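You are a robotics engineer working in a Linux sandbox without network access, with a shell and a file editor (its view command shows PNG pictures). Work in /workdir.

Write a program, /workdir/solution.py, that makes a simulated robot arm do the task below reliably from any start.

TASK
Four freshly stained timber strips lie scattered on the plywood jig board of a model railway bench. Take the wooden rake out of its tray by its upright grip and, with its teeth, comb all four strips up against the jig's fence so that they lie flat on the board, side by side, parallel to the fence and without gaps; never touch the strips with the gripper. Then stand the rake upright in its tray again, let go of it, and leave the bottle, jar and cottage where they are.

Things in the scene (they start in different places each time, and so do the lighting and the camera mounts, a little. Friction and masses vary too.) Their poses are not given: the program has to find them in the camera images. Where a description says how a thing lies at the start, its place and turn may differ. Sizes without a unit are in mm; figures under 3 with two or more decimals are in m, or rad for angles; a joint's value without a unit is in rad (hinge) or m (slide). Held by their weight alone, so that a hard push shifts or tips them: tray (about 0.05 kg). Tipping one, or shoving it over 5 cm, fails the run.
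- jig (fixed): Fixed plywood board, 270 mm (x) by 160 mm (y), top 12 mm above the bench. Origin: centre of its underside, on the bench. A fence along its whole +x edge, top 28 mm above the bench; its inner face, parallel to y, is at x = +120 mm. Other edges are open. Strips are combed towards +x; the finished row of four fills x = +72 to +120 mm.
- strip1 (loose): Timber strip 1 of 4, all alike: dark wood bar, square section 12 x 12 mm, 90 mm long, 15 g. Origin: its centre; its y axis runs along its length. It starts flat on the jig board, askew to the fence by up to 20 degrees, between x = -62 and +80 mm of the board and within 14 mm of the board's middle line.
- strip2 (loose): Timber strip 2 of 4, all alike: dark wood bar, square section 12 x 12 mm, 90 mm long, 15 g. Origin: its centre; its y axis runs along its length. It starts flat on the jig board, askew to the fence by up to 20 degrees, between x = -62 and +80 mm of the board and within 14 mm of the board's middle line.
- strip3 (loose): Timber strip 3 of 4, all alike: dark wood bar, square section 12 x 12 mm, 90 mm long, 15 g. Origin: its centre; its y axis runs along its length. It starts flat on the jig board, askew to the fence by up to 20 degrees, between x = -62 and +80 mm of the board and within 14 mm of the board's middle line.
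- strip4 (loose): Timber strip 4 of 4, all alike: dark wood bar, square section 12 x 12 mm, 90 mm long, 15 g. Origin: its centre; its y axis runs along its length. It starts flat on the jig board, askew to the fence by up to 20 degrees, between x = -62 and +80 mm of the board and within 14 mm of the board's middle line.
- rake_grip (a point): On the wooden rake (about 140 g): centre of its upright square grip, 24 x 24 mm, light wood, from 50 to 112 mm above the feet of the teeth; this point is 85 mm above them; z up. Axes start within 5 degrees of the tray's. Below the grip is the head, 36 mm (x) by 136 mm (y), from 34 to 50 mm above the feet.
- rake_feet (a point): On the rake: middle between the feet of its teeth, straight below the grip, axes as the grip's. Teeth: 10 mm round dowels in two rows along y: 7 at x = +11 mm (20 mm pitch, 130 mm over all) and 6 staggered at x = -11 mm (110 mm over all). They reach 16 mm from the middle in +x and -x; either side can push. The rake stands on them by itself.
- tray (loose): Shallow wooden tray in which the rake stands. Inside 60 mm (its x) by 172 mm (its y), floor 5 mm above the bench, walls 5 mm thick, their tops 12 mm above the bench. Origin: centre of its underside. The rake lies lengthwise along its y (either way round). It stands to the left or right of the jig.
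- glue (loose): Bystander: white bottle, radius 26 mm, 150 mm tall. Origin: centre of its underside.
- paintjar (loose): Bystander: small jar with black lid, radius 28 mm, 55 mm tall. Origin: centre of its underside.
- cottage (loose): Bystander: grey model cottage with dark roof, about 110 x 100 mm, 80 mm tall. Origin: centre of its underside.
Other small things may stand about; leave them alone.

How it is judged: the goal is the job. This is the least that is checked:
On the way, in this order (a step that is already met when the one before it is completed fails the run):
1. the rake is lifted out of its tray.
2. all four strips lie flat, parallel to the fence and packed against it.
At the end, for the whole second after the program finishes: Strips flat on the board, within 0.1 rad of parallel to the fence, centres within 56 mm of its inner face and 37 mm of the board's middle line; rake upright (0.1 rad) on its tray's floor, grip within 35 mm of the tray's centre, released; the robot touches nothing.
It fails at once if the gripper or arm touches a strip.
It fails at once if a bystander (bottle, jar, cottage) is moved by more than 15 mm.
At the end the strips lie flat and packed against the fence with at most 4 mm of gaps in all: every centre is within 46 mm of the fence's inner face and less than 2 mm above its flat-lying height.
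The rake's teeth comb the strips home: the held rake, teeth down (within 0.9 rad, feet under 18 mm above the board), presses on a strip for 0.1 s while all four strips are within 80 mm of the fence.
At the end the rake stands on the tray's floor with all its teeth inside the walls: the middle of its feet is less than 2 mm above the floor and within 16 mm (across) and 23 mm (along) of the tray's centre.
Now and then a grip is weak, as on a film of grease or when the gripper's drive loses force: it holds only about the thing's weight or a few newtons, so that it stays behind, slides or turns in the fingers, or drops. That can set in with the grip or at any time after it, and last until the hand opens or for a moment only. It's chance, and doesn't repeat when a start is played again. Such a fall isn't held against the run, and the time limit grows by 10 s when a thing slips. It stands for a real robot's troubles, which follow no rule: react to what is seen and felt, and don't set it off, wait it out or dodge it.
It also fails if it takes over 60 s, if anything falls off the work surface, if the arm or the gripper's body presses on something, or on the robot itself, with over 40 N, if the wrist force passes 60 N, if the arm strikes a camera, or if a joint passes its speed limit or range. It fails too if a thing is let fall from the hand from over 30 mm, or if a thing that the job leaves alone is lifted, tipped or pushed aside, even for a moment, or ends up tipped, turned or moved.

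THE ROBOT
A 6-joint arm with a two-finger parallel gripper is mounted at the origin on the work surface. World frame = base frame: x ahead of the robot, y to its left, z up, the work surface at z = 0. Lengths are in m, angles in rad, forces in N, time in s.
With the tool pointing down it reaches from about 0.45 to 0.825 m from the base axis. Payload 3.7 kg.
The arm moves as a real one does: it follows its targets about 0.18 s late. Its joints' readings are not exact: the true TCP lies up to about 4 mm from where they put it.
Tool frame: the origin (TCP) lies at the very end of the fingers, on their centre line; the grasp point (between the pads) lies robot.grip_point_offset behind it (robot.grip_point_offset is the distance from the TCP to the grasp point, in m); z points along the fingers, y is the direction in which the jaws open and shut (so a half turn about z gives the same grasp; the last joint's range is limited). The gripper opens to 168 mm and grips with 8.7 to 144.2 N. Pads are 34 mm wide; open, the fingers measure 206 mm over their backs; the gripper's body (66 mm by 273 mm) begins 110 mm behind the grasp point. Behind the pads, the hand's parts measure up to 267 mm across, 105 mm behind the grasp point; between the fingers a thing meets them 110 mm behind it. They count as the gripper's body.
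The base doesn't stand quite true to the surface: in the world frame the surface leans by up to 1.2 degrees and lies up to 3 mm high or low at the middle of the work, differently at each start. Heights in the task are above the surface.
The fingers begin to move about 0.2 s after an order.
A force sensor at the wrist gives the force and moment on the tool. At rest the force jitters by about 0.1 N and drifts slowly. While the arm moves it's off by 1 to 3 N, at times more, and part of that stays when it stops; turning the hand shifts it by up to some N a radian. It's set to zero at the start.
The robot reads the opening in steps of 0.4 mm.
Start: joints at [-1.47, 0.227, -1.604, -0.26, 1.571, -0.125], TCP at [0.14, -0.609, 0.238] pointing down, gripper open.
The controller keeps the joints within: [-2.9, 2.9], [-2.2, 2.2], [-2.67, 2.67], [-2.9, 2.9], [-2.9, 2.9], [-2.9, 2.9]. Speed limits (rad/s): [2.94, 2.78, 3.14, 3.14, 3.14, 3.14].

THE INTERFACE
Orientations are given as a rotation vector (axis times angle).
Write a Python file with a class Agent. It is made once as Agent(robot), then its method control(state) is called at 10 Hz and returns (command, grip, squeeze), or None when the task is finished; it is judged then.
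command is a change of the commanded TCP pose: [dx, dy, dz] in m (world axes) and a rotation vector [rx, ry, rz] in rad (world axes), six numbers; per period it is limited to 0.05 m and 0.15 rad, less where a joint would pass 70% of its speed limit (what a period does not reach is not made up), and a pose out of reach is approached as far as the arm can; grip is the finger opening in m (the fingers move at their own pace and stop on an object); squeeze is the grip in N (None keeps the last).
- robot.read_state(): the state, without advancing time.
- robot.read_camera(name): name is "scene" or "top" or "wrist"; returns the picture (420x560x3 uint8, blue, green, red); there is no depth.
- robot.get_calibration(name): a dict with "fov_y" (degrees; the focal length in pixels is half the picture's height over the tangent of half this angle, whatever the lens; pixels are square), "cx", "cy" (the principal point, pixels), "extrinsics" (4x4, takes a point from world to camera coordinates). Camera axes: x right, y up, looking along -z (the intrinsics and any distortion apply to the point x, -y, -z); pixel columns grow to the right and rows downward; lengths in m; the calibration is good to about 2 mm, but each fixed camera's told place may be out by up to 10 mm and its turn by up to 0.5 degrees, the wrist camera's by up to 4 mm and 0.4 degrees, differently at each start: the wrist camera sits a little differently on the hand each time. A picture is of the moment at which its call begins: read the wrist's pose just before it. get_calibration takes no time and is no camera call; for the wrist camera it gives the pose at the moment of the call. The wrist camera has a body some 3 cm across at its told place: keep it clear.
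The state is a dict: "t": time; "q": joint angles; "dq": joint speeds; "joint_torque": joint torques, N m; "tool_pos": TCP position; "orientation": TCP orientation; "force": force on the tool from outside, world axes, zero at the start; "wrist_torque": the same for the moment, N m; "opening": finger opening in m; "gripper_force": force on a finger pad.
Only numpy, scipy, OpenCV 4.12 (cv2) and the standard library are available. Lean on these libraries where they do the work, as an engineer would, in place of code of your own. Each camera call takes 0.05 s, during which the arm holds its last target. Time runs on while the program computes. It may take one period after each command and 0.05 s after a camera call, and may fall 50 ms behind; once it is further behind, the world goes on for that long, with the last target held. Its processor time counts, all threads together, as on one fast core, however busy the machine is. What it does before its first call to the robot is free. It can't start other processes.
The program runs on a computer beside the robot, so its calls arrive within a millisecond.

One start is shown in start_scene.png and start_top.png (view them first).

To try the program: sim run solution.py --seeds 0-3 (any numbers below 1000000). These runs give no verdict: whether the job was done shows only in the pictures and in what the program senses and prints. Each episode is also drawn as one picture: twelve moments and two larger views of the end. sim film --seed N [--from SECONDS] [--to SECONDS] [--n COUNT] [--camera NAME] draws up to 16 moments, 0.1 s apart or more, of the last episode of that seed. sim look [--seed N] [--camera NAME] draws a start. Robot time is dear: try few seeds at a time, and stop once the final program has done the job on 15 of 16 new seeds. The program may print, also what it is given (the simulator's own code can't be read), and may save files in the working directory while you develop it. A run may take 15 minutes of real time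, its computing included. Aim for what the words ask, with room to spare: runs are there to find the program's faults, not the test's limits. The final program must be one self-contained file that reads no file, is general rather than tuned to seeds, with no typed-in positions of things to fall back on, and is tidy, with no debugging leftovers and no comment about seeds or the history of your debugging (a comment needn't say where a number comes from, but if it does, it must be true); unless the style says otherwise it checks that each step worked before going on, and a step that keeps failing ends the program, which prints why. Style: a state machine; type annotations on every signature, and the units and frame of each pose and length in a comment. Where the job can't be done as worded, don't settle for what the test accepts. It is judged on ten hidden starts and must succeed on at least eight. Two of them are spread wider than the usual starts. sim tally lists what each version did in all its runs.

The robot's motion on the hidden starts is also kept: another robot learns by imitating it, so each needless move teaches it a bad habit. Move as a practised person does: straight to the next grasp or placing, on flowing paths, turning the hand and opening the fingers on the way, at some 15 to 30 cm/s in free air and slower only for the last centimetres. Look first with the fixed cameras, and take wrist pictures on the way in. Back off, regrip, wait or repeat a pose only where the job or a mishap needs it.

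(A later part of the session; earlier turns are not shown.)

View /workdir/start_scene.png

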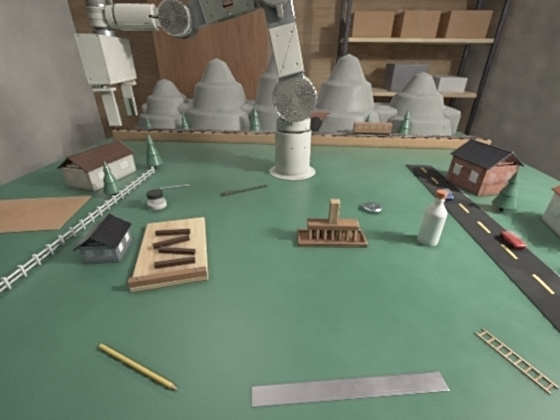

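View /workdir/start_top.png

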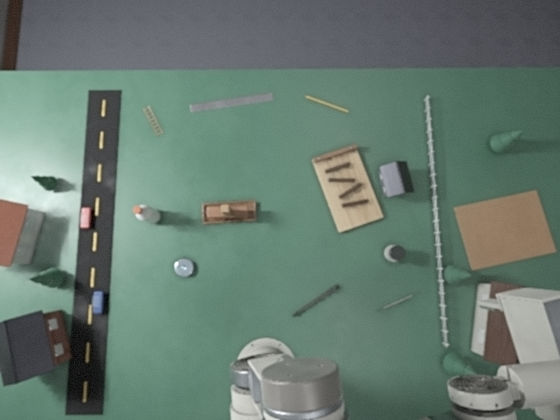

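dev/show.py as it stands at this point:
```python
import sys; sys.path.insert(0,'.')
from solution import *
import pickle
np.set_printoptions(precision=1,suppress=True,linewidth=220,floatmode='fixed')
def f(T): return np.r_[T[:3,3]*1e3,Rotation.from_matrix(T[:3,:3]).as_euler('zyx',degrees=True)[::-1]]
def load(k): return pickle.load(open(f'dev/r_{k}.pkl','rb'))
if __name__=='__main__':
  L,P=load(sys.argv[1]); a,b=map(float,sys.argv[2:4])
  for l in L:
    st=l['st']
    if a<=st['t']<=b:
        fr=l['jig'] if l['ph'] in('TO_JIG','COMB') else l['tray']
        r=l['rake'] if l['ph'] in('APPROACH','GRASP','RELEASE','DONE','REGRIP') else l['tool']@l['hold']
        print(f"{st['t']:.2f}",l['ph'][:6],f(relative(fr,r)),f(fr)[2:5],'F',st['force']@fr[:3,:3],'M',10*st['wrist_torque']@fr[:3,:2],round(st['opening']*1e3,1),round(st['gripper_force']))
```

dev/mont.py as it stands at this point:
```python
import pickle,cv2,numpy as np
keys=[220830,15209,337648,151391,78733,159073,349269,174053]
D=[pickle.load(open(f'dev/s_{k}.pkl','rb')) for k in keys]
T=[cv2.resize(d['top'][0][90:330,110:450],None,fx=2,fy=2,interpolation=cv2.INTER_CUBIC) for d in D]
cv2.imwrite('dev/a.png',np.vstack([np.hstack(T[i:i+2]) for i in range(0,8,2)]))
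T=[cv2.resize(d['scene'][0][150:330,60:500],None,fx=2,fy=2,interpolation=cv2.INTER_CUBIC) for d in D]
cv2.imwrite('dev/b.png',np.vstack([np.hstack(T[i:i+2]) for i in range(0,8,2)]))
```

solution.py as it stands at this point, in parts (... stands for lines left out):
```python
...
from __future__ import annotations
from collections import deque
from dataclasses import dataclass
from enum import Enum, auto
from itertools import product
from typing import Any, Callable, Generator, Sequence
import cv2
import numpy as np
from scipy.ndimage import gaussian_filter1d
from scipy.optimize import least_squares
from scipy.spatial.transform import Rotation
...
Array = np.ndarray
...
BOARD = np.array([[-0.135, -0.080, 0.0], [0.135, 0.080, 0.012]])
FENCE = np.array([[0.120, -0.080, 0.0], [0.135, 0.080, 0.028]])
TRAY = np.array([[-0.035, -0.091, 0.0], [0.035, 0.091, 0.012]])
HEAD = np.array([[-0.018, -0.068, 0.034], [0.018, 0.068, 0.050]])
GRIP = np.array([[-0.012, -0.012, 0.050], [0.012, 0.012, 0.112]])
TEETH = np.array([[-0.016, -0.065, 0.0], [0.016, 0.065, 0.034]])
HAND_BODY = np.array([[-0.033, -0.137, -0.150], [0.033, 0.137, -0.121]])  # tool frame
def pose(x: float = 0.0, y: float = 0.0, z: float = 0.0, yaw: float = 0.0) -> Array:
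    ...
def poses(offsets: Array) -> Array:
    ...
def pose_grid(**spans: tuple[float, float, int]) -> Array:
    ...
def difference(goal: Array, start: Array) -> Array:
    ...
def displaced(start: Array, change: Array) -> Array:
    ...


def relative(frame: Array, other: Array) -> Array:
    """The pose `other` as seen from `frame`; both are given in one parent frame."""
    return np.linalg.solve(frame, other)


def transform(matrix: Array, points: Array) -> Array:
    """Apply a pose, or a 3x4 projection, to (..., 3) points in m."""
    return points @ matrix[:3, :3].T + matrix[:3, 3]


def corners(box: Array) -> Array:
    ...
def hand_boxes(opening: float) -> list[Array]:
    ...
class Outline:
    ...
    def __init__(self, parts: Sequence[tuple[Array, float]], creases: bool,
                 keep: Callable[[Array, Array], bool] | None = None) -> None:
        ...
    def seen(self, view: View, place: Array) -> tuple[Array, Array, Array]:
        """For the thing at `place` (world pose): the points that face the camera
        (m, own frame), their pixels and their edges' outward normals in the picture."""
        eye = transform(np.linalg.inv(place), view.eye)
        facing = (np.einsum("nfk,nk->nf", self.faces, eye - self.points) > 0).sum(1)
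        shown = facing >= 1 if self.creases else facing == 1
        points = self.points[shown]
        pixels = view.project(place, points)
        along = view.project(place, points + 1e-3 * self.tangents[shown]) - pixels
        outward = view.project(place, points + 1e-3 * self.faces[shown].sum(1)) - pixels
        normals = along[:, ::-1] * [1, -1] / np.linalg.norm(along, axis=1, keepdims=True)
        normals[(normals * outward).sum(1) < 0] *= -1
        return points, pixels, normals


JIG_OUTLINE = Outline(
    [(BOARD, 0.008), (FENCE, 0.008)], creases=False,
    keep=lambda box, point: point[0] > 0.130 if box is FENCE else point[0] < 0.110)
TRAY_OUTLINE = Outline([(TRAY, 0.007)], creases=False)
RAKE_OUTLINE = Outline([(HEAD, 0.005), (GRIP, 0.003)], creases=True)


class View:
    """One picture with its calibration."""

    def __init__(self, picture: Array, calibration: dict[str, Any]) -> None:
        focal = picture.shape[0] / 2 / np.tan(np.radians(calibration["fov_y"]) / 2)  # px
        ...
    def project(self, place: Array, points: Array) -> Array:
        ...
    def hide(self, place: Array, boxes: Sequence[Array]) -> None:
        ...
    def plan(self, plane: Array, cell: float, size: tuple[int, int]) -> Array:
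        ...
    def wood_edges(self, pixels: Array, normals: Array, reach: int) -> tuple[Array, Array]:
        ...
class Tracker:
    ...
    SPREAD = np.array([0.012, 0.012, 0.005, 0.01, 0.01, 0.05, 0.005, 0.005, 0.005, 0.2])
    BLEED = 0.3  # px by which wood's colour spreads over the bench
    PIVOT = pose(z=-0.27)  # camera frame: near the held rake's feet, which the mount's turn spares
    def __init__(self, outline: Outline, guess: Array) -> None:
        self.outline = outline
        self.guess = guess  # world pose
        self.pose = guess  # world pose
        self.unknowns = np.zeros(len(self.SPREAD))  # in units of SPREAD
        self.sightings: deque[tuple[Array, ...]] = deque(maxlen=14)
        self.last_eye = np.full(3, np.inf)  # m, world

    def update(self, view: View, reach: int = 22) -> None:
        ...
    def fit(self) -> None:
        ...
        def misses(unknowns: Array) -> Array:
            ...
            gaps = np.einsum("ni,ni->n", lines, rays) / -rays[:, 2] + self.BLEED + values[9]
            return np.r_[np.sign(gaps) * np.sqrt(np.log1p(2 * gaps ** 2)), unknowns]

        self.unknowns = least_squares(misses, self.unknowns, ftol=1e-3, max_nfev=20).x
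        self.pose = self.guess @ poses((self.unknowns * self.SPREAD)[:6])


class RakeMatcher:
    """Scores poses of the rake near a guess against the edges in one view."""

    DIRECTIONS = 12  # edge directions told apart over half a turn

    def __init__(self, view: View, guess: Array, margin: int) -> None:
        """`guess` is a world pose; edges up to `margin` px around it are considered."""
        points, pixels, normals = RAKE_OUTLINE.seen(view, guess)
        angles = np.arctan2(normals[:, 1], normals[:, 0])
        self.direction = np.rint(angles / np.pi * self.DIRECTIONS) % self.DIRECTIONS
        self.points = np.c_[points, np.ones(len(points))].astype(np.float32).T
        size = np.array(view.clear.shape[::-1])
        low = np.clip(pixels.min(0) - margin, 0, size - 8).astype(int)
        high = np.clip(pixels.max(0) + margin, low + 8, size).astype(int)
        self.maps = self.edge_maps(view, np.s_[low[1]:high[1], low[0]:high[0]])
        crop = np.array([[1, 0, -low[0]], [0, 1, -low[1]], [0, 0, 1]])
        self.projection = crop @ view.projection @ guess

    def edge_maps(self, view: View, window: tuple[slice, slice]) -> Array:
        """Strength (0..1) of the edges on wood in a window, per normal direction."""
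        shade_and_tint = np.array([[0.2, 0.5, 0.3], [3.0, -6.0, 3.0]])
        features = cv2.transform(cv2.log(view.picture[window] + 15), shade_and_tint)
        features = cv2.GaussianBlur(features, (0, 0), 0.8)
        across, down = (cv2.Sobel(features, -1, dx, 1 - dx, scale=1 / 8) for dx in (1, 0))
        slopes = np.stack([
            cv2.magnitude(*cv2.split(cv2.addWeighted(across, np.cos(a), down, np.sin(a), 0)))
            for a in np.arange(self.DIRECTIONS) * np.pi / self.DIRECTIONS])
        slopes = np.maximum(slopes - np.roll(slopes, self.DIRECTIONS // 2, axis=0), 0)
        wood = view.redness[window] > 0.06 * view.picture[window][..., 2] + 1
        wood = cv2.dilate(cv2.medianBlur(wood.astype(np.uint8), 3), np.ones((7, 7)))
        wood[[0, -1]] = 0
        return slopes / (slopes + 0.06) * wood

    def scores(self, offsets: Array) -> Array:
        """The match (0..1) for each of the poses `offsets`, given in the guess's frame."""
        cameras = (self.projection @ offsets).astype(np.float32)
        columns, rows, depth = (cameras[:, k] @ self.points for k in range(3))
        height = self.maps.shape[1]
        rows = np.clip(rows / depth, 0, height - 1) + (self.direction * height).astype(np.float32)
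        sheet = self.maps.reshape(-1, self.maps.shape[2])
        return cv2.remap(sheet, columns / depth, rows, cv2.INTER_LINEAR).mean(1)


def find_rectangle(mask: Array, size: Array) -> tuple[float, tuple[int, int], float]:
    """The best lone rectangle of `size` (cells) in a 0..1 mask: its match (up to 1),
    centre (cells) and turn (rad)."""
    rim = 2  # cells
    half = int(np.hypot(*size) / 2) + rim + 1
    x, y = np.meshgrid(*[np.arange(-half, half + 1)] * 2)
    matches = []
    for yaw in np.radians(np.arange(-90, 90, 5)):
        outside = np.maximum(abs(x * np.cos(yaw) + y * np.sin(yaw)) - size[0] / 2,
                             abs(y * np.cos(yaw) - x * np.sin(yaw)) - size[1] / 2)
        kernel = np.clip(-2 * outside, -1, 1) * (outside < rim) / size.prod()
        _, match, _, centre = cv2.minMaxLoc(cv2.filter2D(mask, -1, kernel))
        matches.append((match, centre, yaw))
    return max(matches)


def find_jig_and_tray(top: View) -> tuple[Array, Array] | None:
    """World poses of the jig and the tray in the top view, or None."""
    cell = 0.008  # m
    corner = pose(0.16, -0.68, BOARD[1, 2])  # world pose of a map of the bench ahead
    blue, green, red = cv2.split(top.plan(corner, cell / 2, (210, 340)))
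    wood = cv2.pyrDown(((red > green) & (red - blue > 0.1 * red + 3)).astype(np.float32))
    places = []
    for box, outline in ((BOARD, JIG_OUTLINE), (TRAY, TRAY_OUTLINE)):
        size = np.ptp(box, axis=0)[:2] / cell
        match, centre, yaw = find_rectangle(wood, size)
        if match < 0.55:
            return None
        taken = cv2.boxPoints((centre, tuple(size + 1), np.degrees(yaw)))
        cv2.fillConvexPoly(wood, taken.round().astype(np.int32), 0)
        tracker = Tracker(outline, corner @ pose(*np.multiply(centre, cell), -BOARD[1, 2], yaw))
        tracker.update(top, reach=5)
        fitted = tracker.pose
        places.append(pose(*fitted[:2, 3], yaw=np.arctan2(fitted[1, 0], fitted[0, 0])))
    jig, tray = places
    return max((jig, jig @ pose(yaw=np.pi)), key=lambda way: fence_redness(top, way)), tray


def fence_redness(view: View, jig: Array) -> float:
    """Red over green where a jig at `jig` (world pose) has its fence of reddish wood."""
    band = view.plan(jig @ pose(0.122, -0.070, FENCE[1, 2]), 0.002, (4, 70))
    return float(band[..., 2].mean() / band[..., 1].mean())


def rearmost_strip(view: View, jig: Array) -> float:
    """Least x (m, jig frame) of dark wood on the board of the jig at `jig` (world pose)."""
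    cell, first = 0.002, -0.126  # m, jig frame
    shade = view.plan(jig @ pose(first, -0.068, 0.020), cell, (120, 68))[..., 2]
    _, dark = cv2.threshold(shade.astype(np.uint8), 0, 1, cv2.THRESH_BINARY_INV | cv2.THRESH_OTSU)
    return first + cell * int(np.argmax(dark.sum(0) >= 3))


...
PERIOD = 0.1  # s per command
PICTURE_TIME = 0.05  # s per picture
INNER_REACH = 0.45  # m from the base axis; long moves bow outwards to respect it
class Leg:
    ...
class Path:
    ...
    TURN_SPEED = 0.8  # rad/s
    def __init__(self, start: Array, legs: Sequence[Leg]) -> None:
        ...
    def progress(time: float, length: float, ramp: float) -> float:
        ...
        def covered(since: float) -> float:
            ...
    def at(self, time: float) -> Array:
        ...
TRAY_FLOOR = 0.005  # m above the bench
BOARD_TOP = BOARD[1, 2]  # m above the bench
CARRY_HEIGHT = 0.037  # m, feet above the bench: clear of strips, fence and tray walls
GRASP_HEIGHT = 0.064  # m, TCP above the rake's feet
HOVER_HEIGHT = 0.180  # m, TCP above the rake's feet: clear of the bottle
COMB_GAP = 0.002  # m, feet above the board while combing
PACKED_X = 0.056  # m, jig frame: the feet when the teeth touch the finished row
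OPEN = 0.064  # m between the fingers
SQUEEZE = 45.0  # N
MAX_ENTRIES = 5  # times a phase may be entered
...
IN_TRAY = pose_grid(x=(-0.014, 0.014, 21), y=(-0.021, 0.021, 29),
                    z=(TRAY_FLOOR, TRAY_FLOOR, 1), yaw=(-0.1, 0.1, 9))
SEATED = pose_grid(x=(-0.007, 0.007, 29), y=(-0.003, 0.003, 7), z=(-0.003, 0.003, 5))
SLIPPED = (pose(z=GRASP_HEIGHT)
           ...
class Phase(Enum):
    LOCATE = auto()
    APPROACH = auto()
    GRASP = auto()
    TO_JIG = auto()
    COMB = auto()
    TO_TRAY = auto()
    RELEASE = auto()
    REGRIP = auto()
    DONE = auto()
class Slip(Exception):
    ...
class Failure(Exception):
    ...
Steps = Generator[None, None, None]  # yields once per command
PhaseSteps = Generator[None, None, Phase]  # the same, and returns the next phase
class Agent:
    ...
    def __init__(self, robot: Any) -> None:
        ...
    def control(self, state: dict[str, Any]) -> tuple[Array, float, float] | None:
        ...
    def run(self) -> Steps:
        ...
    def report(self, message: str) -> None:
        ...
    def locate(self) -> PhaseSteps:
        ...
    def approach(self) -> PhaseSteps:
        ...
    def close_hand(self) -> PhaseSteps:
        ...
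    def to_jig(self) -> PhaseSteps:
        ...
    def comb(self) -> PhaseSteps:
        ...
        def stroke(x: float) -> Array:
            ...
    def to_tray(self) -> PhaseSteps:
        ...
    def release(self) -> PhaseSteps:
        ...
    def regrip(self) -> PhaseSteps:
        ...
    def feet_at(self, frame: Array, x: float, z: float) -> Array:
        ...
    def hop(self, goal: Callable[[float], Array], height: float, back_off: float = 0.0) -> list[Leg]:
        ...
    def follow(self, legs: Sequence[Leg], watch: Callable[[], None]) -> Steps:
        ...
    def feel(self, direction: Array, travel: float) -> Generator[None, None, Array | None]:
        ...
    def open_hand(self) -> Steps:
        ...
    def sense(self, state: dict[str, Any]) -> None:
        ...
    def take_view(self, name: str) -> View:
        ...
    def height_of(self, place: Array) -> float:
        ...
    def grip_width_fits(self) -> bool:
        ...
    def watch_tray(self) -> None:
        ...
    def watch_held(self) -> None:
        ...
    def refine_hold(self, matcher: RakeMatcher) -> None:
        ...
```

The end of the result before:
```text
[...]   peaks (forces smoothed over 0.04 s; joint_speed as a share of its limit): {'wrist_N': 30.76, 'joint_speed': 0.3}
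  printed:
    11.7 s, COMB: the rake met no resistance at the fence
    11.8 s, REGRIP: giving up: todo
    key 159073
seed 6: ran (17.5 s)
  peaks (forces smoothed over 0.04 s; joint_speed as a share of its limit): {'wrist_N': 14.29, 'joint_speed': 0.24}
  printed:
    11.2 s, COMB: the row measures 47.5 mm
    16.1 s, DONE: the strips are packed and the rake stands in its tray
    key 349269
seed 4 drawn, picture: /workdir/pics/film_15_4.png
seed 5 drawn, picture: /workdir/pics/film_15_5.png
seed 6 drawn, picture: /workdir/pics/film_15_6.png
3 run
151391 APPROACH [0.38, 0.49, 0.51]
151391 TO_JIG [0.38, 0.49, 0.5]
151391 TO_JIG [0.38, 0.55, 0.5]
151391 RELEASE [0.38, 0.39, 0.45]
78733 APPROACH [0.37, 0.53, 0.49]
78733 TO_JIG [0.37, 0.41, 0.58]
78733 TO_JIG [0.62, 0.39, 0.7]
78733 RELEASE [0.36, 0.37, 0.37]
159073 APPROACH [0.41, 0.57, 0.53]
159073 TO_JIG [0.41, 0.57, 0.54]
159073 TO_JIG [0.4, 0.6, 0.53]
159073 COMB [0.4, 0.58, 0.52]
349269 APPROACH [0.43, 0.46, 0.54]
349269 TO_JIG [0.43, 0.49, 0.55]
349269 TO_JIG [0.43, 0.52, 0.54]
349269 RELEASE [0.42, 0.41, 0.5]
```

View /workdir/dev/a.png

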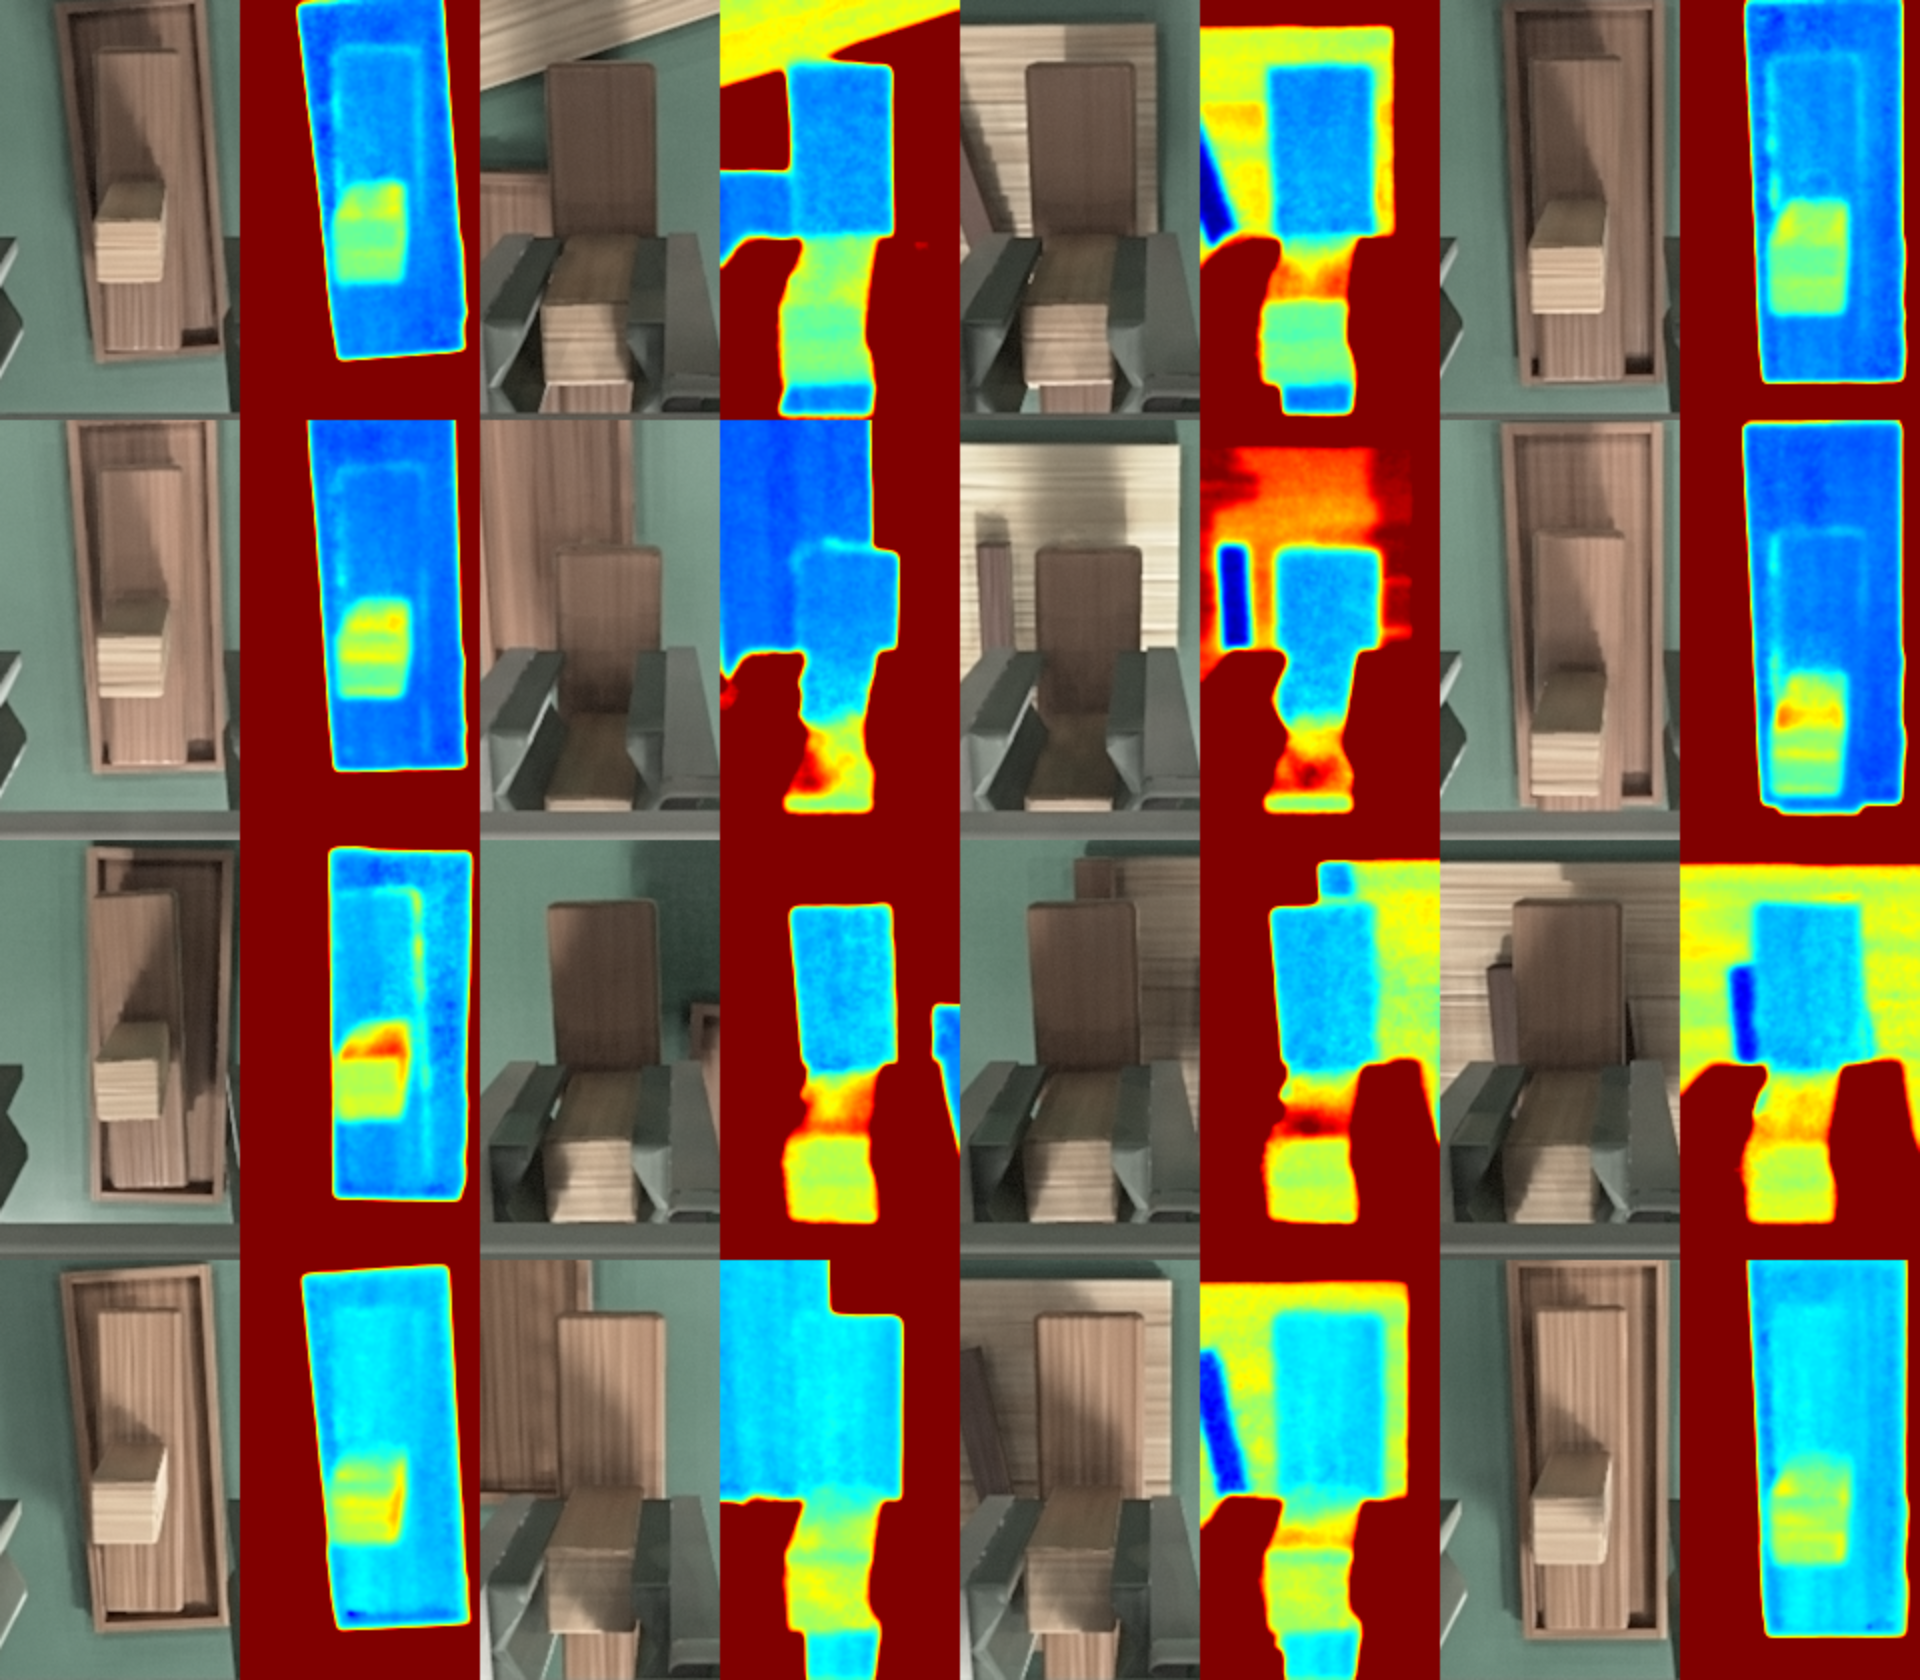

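```bash
cd /workdir; cat > dev/t4.py <<'E'
from show import *
ims=[]
for k in (151391,78733,159073,349269):
  L,P=load(k); v=View(P[0]['im'],P[0]['cal']); j,t=find_jig_and_tray(v); print(f(j),f(L[-1]['jig']),fence_redness(v,j),fence_redness(v,j@pose(yaw=np.pi)))
  im=v.plan(j@pose(-.16,-.1,.02),.001,(320,200)); b,g,r=cv2.split(im); h=(g-b)/np.maximum(r-b,1)
  ims.append(np.vstack([im.astype(np.uint8),cv2.applyColorMap(np.clip((h-.25)*410,0,255).astype(np.uint8),2)]))
cv2.imwrite('dev/a.png',np.hstack(ims))
E
python3 dev/t4.py; python3 dev/show.py 78733 1.5 4.5
```

View /workdir/dev/a.png

```text
[ 501.9 -176.6    0.0   -0.0    0.0    3.5] [ 496.6 -169.5   -3.9    0.8   -1.5    3.6] 1.1422375440597534 1.0722564458847046
[463.5 262.0   0.0  -0.0   0.0 -19.8] [463.0 258.6  -2.9  -0.4   1.1 -19.1] 1.1595624685287476 1.0472677946090698
[ 604.6 -202.3    0.0   -0.0    0.0  169.7] [ 602.7 -203.2   -8.7    0.5   -3.7  169.9] 1.1130949258804321 1.108815312385559
[596.3 216.4   0.0  -0.0   0.0  -5.7] [594.2 218.2   2.2  -0.3   0.9  -5.7] 1.1763817071914673 1.102999210357666
1.60 APPROA [ 0.0 -0.0  5.0 -0.0  0.0 -0.0] [ 0.0 -0.0  0.0] F [-0.7 -0.8  0.1] M [-0.5  0.7] 64.0 0
1.75 APPROA [ 0.0 -0.0  5.0 -0.0  0.0 -0.0] [ 0.0 -0.0  0.0] F [ 1.0 -1.2 -0.6] M [-0.4  0.8] 64.0 0
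1.90 APPROA [-0.0 -0.0  5.0 -0.0  0.0  0.0] [-1.1  0.0  0.1] F [0.1 0.9 0.6] M [-0.3  1.0] 64.0 0
2.05 APPROA [ 1.4  0.0  5.0 -0.0  0.0 -1.4] [ 0.2 -0.0  0.0] F [-1.0  1.2  0.7] M [0.1 1.0] 64.0 0
2.20 APPROA [ 1.4 -1.5  5.0 -0.0  0.0 -2.9] [ 3.2 -0.1  0.1] F [0.4 1.9 0.7] M [ 1.7 -0.2] 64.0 0
2.35 APPROA [ 1.4  0.0  5.0 -0.0  0.0 -1.4] [ 1.6 -1.3  0.5] F [ 1.5  3.0 -1.0] M [ 2.7 -0.2] 64.0 0
2.50 APPROA [ 1.4 -1.5  5.0 -0.0  0.0 -1.4] [ 1.8 -1.6  0.7] F [0.5 0.2 0.5] M [0.8 0.3] 64.0 0
2.65 APPROA [ 1.4 -1.5  5.0 -0.0  0.0 -1.4] [ 1.6 -1.7  0.7] F [-0.4  1.5  1.0] M [2.0 0.9] 64.0 0
2.80 APPROA [ 1.4  0.0  5.0  0.0  0.0 -1.4] [ 1.5 -1.7  0.7] F [-1.2  0.6 -0.5] M [1.7 0.8] 64.0 0
2.95 APPROA [ 1.4  1.5  5.0 -0.0  0.0 -1.4] [ 1.3 -1.6  0.6] F [-0.9  2.3 -0.7] M [1.2 0.6] 64.0 0
3.10 APPROA [-14.0 -21.0   5.0   0.0   0.0  -1.4] [ 0.8 -1.4  0.6] F [-0.9  0.7 -1.3] M [1.3 0.5] 64.0 0
3.25 GRASP [-14.0 -21.0   5.0   0.0   0.0  -1.4] [ 0.8 -1.4  0.6] F [ 2.1  4.0 -0.8] M [ 4.1 -2.2] 64.0 0
3.35 GRASP [-14.0 -21.0   5.0   0.0   0.0  -1.4] [ 0.8 -1.4  0.6] F [ 0.4  2.2 -0.4] M [1.3 0.7] 64.0 0
3.45 GRASP [-14.0 -21.0   5.0   0.0   0.0  -1.4] [ 0.8 -1.4  0.6] F [ 0.3 -1.1  0.2] M [-1.1  1.4] 64.0 0
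3.55 GRASP [-14.0 -21.0   5.0   0.0   0.0  -1.4] [ 0.8 -1.4  0.6] F [-0.2  0.1  0.4] M [0.0 0.4] 54.2 0
3.65 GRASP [-14.0 -21.0   5.0   0.0   0.0  -1.4] [ 0.8 -1.4  0.6] F [ 0.5  1.3 -0.6] M [ 1.2 -0.6] 39.6 0
3.75 GRASP [-14.0 -21.0   5.0   0.0   0.0  -1.4] [ 0.8 -1.4  0.6] F [-0.4  1.6  1.9] M [2.0 1.5] 23.9 3
3.85 TO_JIG [ 166.2 -490.6    5.0   -1.5   -0.0    3.3] [ 0.0 -0.0  0.0] F [-0.8 -0.1  6.2] M [-2.3  3.2] 23.6 45
4.05 TO_JIG [ 166.2 -490.6    5.0   -1.5   -0.0    3.3] [ 0.0 -0.0  0.0] F [-0.2 -0.5  6.5] M [-2.9  2.2] 23.6 45
4.20 TO_JIG [ 163.2 -489.6    5.5   -1.4    0.4    3.3] [ 0.0 -0.0  0.0] F [ 0.2  0.5 -3.8] M [1.0 0.0] 23.6 45
4.35 TO_JIG [ 164.1 -489.6   18.6   -1.4    0.3    3.4] [ 0.0 -0.0  0.0] F [ 0.2 -0.2 -2.1] M [-0.2 -0.7] 23.6 45
4.50 TO_JIG [ 165.1 -486.0   34.1   -1.5   -0.1    3.3] [ 0.0 -0.0  0.0] F [ 0.8 -1.2 -0.1] M [-2.0 -0.8] 23.6 45
```

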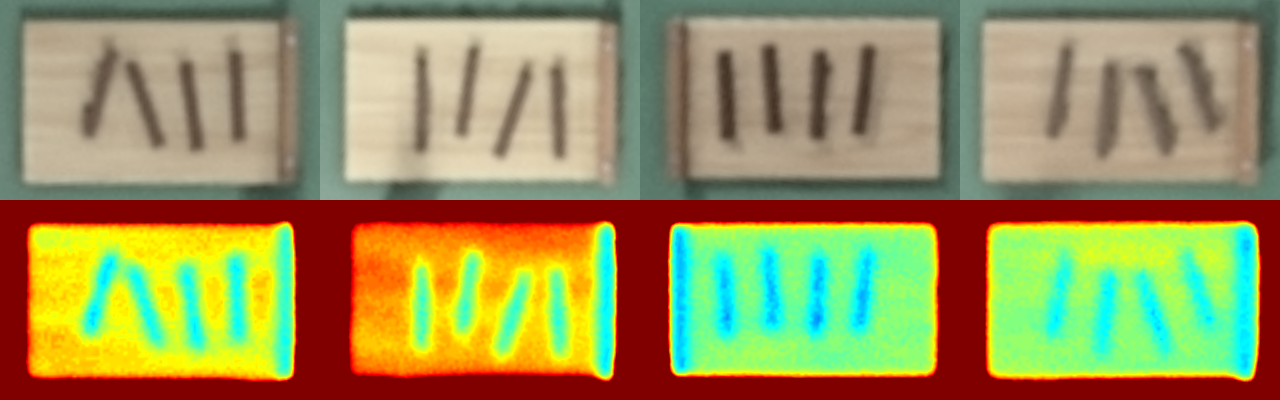

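```bash
cd /workdir; python3 - <<'E'
s=open('dev/p1.py').read()
a=s.index('class RakeMatcher'); b=s.index('def find_rectangle')
s=s[:a]+'''class RakeMatcher:
    """Scores poses of the rake near a guess against one view: by the rake's edges, and by
    its colours, a pale grip on a reddish head."""

    DIRECTIONS = 12  # edge directions told apart over half a turn
    COLOUR_WEIGHT = 0.15  # of the grip's colour, and of the head's; the edges weigh 1

    def __init__(self, view: View, guess: Array, head_hue: float, margin: int) -> None:
        """`guess` is a world pose; the picture counts up to `margin` px around it."""
        edges, pixels, normals = RAKE_OUTLINE.seen(view, guess)
        angles = np.arctan2(normals[:, 1], normals[:, 0])
        directions = np.rint(angles / np.pi * self.DIRECTIONS) % self.DIRECTIONS
        grip = cv2.convexHull(view.project(guess, corners(GRIP)).astype(np.float32))

        def beside_grip(points: Array) -> Array:
            return np.array([cv2.pointPolygonTest(grip, pixel, False) < 0
                             for pixel in view.project(guess, points)])

        shown = beside_grip(edges) | (edges[:, 2] > HEAD[1, 2])
        groups = [(edges[shown], directions[shown], 1.0),
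                  (GRIP_CORE, self.DIRECTIONS, self.COLOUR_WEIGHT),
                  (HEAD_TOP[beside_grip(HEAD_TOP)], self.DIRECTIONS + 1, self.COLOUR_WEIGHT)]
        table = np.concatenate([np.column_stack(np.broadcast_arrays(*points.T, 1, layer, weight / len(points)))
                                for points, layer, weight in groups]).astype(np.float32).T
        self.points, self.layers, self.weights = table[:4], table[4], table[5]

        size = np.array(view.clear.shape[::-1])
        low = np.clip(pixels.min(0) - margin, 0, size - 8).astype(int)
        high = np.clip(pixels.max(0) + margin, low + 8, size).astype(int)
        picture = view.picture[low[1]:high[1], low[0]:high[0]]
        self.maps = self.feature_maps(picture, head_hue)
        crop = np.array([[1, 0, -low[0]], [0, 1, -low[1]], [0, 0, 1]])
        self.projection = crop @ view.projection @ guess

    def feature_maps(self, picture: Array, head_hue: float) -> Array:
        """Layers of 0..1: edges on wood per normal direction, pale wood, reddish wood."""
        picture = cv2.GaussianBlur(picture, (0, 0), 0.8)
        shade_and_tint = np.array([[0.2, 0.5, 0.3], [3.0, -6.0, 3.0]])
        features = cv2.transform(cv2.log(picture + 15), shade_and_tint)
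        across, down = (cv2.Sobel(features, -1, dx, 1 - dx, scale=1 / 8) for dx in (1, 0))
        slopes = np.stack([
            cv2.magnitude(*cv2.split(cv2.addWeighted(across, np.cos(a), down, np.sin(a), 0)))
            for a in np.arange(self.DIRECTIONS) * np.pi / self.DIRECTIONS])
        slopes = np.maximum(slopes - np.roll(slopes, self.DIRECTIONS // 2, axis=0), 0)
        wood = cv2.medianBlur(is_wood(picture).astype(np.uint8), 3)
        paler = hue(picture) - np.float32(head_hue)
        pale = np.clip((paler - 0.03) / 0.06, 0, 1)
        reddish = np.clip((paler + 0.12) / 0.06, 0, 1) - pale
        maps = np.concatenate([slopes / (slopes + 0.06) * cv2.dilate(wood, np.ones((5, 5))),
                               [pale * wood, reddish * wood]])
        maps[:, [0, -1]] = 0
        return maps

    def scores(self, offsets: Array) -> Array:
        """The match for each of the poses `offsets`, given in the guess's frame."""
        cameras = (self.projection @ offsets).astype(np.float32)
        columns, rows, depth = (cameras[:, k] @ self.points for k in range(3))
        height, width = self.maps.shape[1:]
        rows = np.clip(rows / depth, 0, height - 1) + self.layers * height
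        samples = cv2.remap(self.maps.reshape(-1, width), columns / depth, rows, cv2.INTER_LINEAR)
        return samples @ self.weights


'''+s[b:]
s=s.replace('''RAKE_OUTLINE = Outline([(HEAD, 0.005), (GRIP, 0.003)], creases=True)
''','''BEVEL = np.array([[0.0007], [-0.0007]])  # m by which the rake's rounded edges shrink its boxes
RAKE_OUTLINE = Outline([(HEAD + BEVEL, 0.005), (GRIP + BEVEL, 0.003)], creases=True,
                       keep=lambda box, point: point[2] > box[0, 2] or point[2] < HEAD[1, 2])
# Points inside the grip and on top of the head; m, rake frame.
GRIP_CORE = np.array(list(product((-0.009, 0.009), (-0.009, 0.009), np.linspace(0.052, 0.11, 6))))
HEAD_TOP = np.array(list(product((-0.013, 0.0, 0.013), np.linspace(-0.063, 0.063, 12), [0.05])))


def is_wood(picture: Array) -> Array:
    blue, green, red = cv2.split(picture)
    return (red > green) & (red - blue > 0.1 * red + 3)


def hue(picture: Array) -> Array:
    """Hue of wood, from 0 for red to 1 for yellow."""
    blue, green, red = cv2.split(picture)
    return (green - blue) / np.maximum(red - blue, 1)
''')
a=s.index('def find_jig_and_tray'); b=s.index('def rearmost_strip')
s=s[:a]+'''def find_jig_and_tray(top: View) -> list[Array] | None:
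    """World poses of the jig and the tray in the top view, or None."""
    cell = 0.008  # m
    corner = pose(0.16, -0.68, BOARD[1, 2])  # world pose of a map of the bench within reach
    wood = cv2.pyrDown(is_wood(top.plan(corner, cell / 2, (210, 340))).astype(np.float32))
    places = []
    for box, outline in ((BOARD, JIG_OUTLINE), (TRAY, TRAY_OUTLINE)):
        size = np.ptp(box, axis=0)[:2] / cell
        match, centre, yaw = find_rectangle(wood, size)
        if match < 0.5:
            return None
        taken = cv2.boxPoints((centre, tuple(size + 1), np.degrees(yaw)))
        cv2.fillConvexPoly(wood, taken.round().astype(np.int32), 0)
        place = corner @ pose(*np.multiply(centre, cell), -BOARD[1, 2], yaw)
        if box is BOARD:
            place = min(place, place @ pose(yaw=np.pi), key=lambda way: fence_hue(top, way))
        tracker = Tracker(outline, place)
        tracker.update(top, reach=5)
        places.append(tracker.pose)
    return places


def fence_hue(view: View, jig: Array) -> float:
    """Hue of the reddest line across the +x end of a jig at `jig` (world pose).
    The fence is redder than the board."""
    end = view.plan(jig @ pose(0.108, -0.060, 0.020), 0.002, (20, 60))
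    return float(hue(end.mean(0, keepdims=True)).min())


'''+s[b:]
s=s.replace('''        self.guess = guess  # world pose
        self.pose = guess  # world pose''','''        self.guess = pose(*guess[:2, 3], yaw=yaw_of(guess))  # world pose, laid on z = 0
        self.pose = self.guess  # world pose''')
s=s.replace('''def transform(''','''def yaw_of(place: Array) -> float:
    """Direction (rad) of a pose's x axis in its parent's xy plane."""
    return float(np.arctan2(place[1, 0], place[0, 0]))


def transform(''')
s=s.replace('''        shown = facing >= 1 if self.creases else facing == 1
''','''        shown = facing >= 1 if self.creases else facing == 1
''')
open('dev/p1.py','w').write(s)
E
cat dev/p1.py dev/p2.py > solution.py
cat > dev/t5.py <<'E'
from show import *
import solution as S, time
for k in [220830,15209,337648,151391,78733,159073,349269,174053]:
    d=pickle.load(open(f'dev/s_{k}.pkl','rb')); v=View(*d['top']); j,tr=find_jig_and_tray(v); print(f(j),rearmost_strip(v,j),fence_hue(v,j)-fence_hue(v,j@pose(yaw=np.pi)))
HH={151391:.37,78733:.36,159073:.40,349269:.42}
for k in HH:
  L,P=load(k); print(k)
  for p in P:
    if p['n']!='wrist' or p['ph'] not in('APPROACH','RELEASE') or np.linalg.norm((p['tool']-p['tray'])[:2,3])>.08: continue
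    v=View(p['im'],p['cal']); t=time.process_time(); sc=RakeMatcher(v,p['tray'],HH[k],35).scores(IN_TRAY); b=IN_TRAY[sc.argmax()]
    far=np.linalg.norm(IN_TRAY[:,:2,3]-b[:2,3],axis=1)>.007
    print(p['ph'][:3],f(b)[[0,1,5]],'%.2f %.2f %d'%(sc.max(),sc[far].max(),(time.process_time()-t)*1e3),end=' | ')
  print()
G=pose_grid(x=(-.005,.005,21),y=(-.003,.003,13),z=(-.006,.006,13))
for bh,bg in((0,0),(.5,.5),(.7,.7),(.5,1),(1,1),(.3,.7),(1.4,1.4)):
  B=np.array([[.001],[-.001]]); S.RAKE_OUTLINE=Outline([(HEAD+B*bh,.005),(GRIP+B*bg,.003)],True,lambda box,point: point[2] > box[0, 2] or point[2] < HEAD[1, 2]-1e-6); o=[]
  for k in (151391,159073,349269):
    L,P=load(k); Q=[p for p in P if p['ph'] in('TO_JIG','COMB') and p['n']=='wrist'][::3]
    sc=np.mean([RakeMatcher(View(p['im'],p['cal']),p['tool']@p['first'],HH[k],20).scores(G) for p in Q],0); o+=[round(float(sc.max()),3),f(G[sc.argmax()])[:3]]
  print(bh,bg,*o)
E
OMP_NUM_THREADS=1 python3 dev/t5.py
```

```text
[466.7 220.0   8.4   0.2   0.1 -22.3] -0.07 -0.19685938954353333
[ 605.2 -109.9    0.2   -0.0    0.1   20.6] -0.09 -0.2521508038043976
[533.3 237.9   5.9   0.3  -0.0 -18.9] -0.07200000000000001 -0.14331021904945374
[ 501.7 -176.5    1.1   -0.2    0.1    3.5] -0.078 -0.1452440619468689
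[463.5 262.1   0.0   0.3  -0.1 -19.7] -0.07 -0.22277545928955078
[ 604.5 -202.3   -2.7    0.1    0.6  -10.3] -0.074 -0.1058698296546936
[596.4 216.5   3.0   0.1   0.1  -5.6] -0.074 -0.09590160846710205
[ 565.3 -237.0    1.2    0.1    0.4  -12.6] -0.082 -0.1039983332157135
151391
APP [ 0.0 -3.0 -4.3] 0.76 0.59 48 | APP [ 0.0 -3.0 -4.3] 0.76 0.61 32 | APP [ 0.0 -3.0 -2.9] 0.78 0.60 27 | APP [ 0.0 -3.0 -2.9] 0.78 0.58 28 | APP [ 0.0 -3.0 -2.9] 0.76 0.56 29 | APP [ 0.0 -3.0 -2.9] 0.75 0.57 29 | APP [ 0.0 -3.0 -4.3] 0.72 0.55 29 | REL [ 0.0 -3.0  1.4] 0.72 0.58 27 | REL [ 0.0 -1.5  1.4] 0.69 0.61 29 | REL [ 0.0 -1.5  1.4] 0.67 0.60 29 | REL [ 0.0 -1.5  0.0] 0.72 0.64 28 | REL [ 0.0 -1.5  1.4] 0.75 0.65 27 | 
78733
APP [ 1.4 -1.5 -1.4] 0.75 0.58 20 | APP [ 1.4 -1.5 -1.4] 0.71 0.60 21 | APP [ 1.4 -1.5 -1.4] 0.69 0.60 21 | APP [ 0.0 -3.0  0.0] 0.67 0.60 21 | APP [ 0.0 -3.0  0.0] 0.67 0.60 21 | APP [ 0.0 -3.0  0.0] 0.67 0.57 22 | APP [ 0.0 -3.0  0.0] 0.64 0.57 22 | REL [ 0.0 18.0 -1.4] 0.49 0.48 22 | REL [-14.0 -21.0  -1.4] 0.52 0.51 23 | REL [-14.0 -21.0  -1.4] 0.53 0.52 23 | REL [ 0.0 19.5  0.0] 0.56 0.54 22 | REL [ 0.0 18.0  0.0] 0.64 0.55 21 | 
159073
APP [ 5.6 -7.5  1.4] 0.77 0.62 27 | APP [ 5.6 -6.0  1.4] 0.74 0.61 24 | APP [ 5.6 -7.5  1.4] 0.77 0.64 25 | APP [ 5.6 -7.5  1.4] 0.72 0.61 23 | APP [ 5.6 -7.5  2.9] 0.72 0.61 24 | APP [ 5.6 -7.5  2.9] 0.70 0.60 26 | APP [ 5.6 -7.5  2.9] 0.67 0.58 26 | 
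349269
APP [ 1.4 -9.0 -2.9] 0.70 0.61 23 | APP [ 1.4 -7.5 -1.4] 0.79 0.66 23 | APP [ 1.4 -9.0 -1.4] 0.80 0.66 24 | APP [ 1.4 -9.0 -1.4] 0.76 0.69 23 | APP [ 1.4 -9.0 -4.3] 0.76 0.69 24 | APP [ 1.4 -9.0 -4.3] 0.76 0.68 22 | APP [ 1.4 -9.0 -5.7] 0.74 0.69 21 | APP [ 1.4 -9.0 -1.4] 0.76 0.67 22 | REL [ 1.4 -3.0 -1.4] 0.71 0.59 22 | REL [ 0.0 -4.5  0.0] 0.74 0.68 23 | REL [ 0.0 -4.5  0.0] 0.78 0.72 22 | REL [ 0.0 -3.0  0.0] 0.82 0.73 22 | REL [ 0.0 -3.0  0.0] 0.83 0.72 22 | 
0 0 0.612 [ 0.0  1.5 -6.0] 0.582 [-1.0  1.0 -6.0] 0.57 [-2.0 -2.5 -6.0]
0.5 0.5 0.635 [ 0.0  0.5 -4.0] 0.61 [-1.5  1.0 -5.0] 0.583 [-2.0 -3.0 -6.0]
0.7 0.7 0.628 [ 0.0  0.5 -3.0] 0.612 [-1.5  0.5 -3.0] 0.572 [-2.0 -3.0 -6.0]
0.5 1 0.613 [ 0.0  0.0 -2.0] 0.596 [-1.5  0.5 -3.0] 0.568 [-1.0 -3.0 -6.0]
1 1 0.608 [-0.5 -1.0  0.0] 0.595 [-1.5  0.0 -2.0] 0.588 [-1.0 -3.0 -6.0]
0.3 0.7 0.632 [ 0.0  0.5 -3.0] 0.611 [-1.5  1.0 -4.0] 0.573 [-2.0 -3.0 -6.0]
1.4 1.4 0.588 [-0.5 -0.5 -2.0] 0.574 [-1.5 -1.0  1.0] 0.586 [-1.0 -3.0 -6.0]
```

```bash
cd /workdir; python3 - <<'E'
s=open('dev/p1.py').read()
s=s.replace("[[0.0007], [-0.0007]]","[[0.0009], [-0.0009]]")
s=s.replace("    COLOUR_WEIGHT = 0.15  # of the grip's colour, and of the head's; the edges weigh 1\n","")
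s=s.replace("self.DIRECTIONS, self.COLOUR_WEIGHT)","self.DIRECTIONS, 0.35)").replace("+ 1, self.COLOUR_WEIGHT)","+ 1, 0.15)")
open('dev/p1.py','w').write(s)
E
cat dev/p1.py dev/p2.py > solution.py
cat > dev/t6.py <<'E'
from show import *
import time
HH={151391:.37,159073:.40,349269:.42}
SL=pose(z=.075)@pose_grid(y=(-.009,.009,19),z=(-.018,.012,16),roll=(-.12,.12,9))@pose(z=-.075)
K=np.array([[0,-.068,.05],[0,-.012,.05],[0,-.012,.112]])
for k in HH:
  L,P=load(k); Q=[p for p in P if p['ph'] in('GRASP','TO_JIG','COMB','TO_TRAY') and p['n']=='wrist']; votes=0; out=[]
  for p in Q:
    v=View(p['im'],p['cal']); g=p['tool']@p['first']; m=RakeMatcher(v,g,HH[k],30); votes=votes+m.scores(SEATED); b=SEATED[votes.argmax()]; r=[]
    for dz,dy in((0,0),(.005,0),(.01,0),(.02,0),(0,.003),(0,-.003)):
      c=b@pose(z=dz,y=dy); sc=m.scores(c@SL); px=v.project(g@c,np.einsum('nij,kj->nki',SL[:,:3,:3],K)+SL[:,None,:3,3]); near=np.linalg.norm(px-v.project(g@c,K),axis=2).max(1)<2.5
      r.append(100*(sc[~near].max()-sc[near].max()))
    out.append(r+[100*m.scores(b[None])[0]])
  o=np.array(out); print(k,f(b),near.sum()); print(np.percentile(o,[0,10,50,90,100],axis=0))
E
OMP_NUM_THREADS=1 python3 dev/t6.py
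```

```text
151391 [-0.5 -1.0  0.0 -0.0  0.0  0.0] 21
[[-2.2  4.2  6.0  9.8  4.9  3.5 75.9]
 [-1.8  4.5  6.6 12.9  5.9  4.8 77.2]
 [-1.2  5.2  7.9 14.1  6.9  6.2 81.1]
 [-0.6  5.9  9.5 20.0  8.8  8.6 84.1]
 [-0.1  6.6 10.5 21.2 10.4 10.3 85.4]]
159073 [-1.5  0.0 -1.5 -0.0  0.0  0.0] 21
[[-3.1 -0.4  6.0 11.4  4.1  6.0 73.7]
 [-2.4  2.9  7.0 14.1  5.7  6.6 74.1]
 [-1.4  3.6  8.1 17.8  6.8  8.5 78.2]
 [-0.6  4.2 11.7 19.9  7.9 11.6 83.0]
 [-0.3  4.5 12.7 21.4  9.1 13.0 85.1]]
349269 [-1.0 -2.0 -3.0 -0.0  0.0  0.0] 21
[[-1.1  5.2  6.5  6.3  8.6  1.4 70.0]
 [-0.4  5.4  7.7  7.6  9.0  2.2 70.7]
 [ 0.2  6.6 10.3  9.8 10.8  4.1 72.3]
 [ 1.0  7.5 14.7 16.6 12.6  4.9 76.3]
 [ 1.2  8.2 16.0 18.5 13.6  5.7 78.1]]
```

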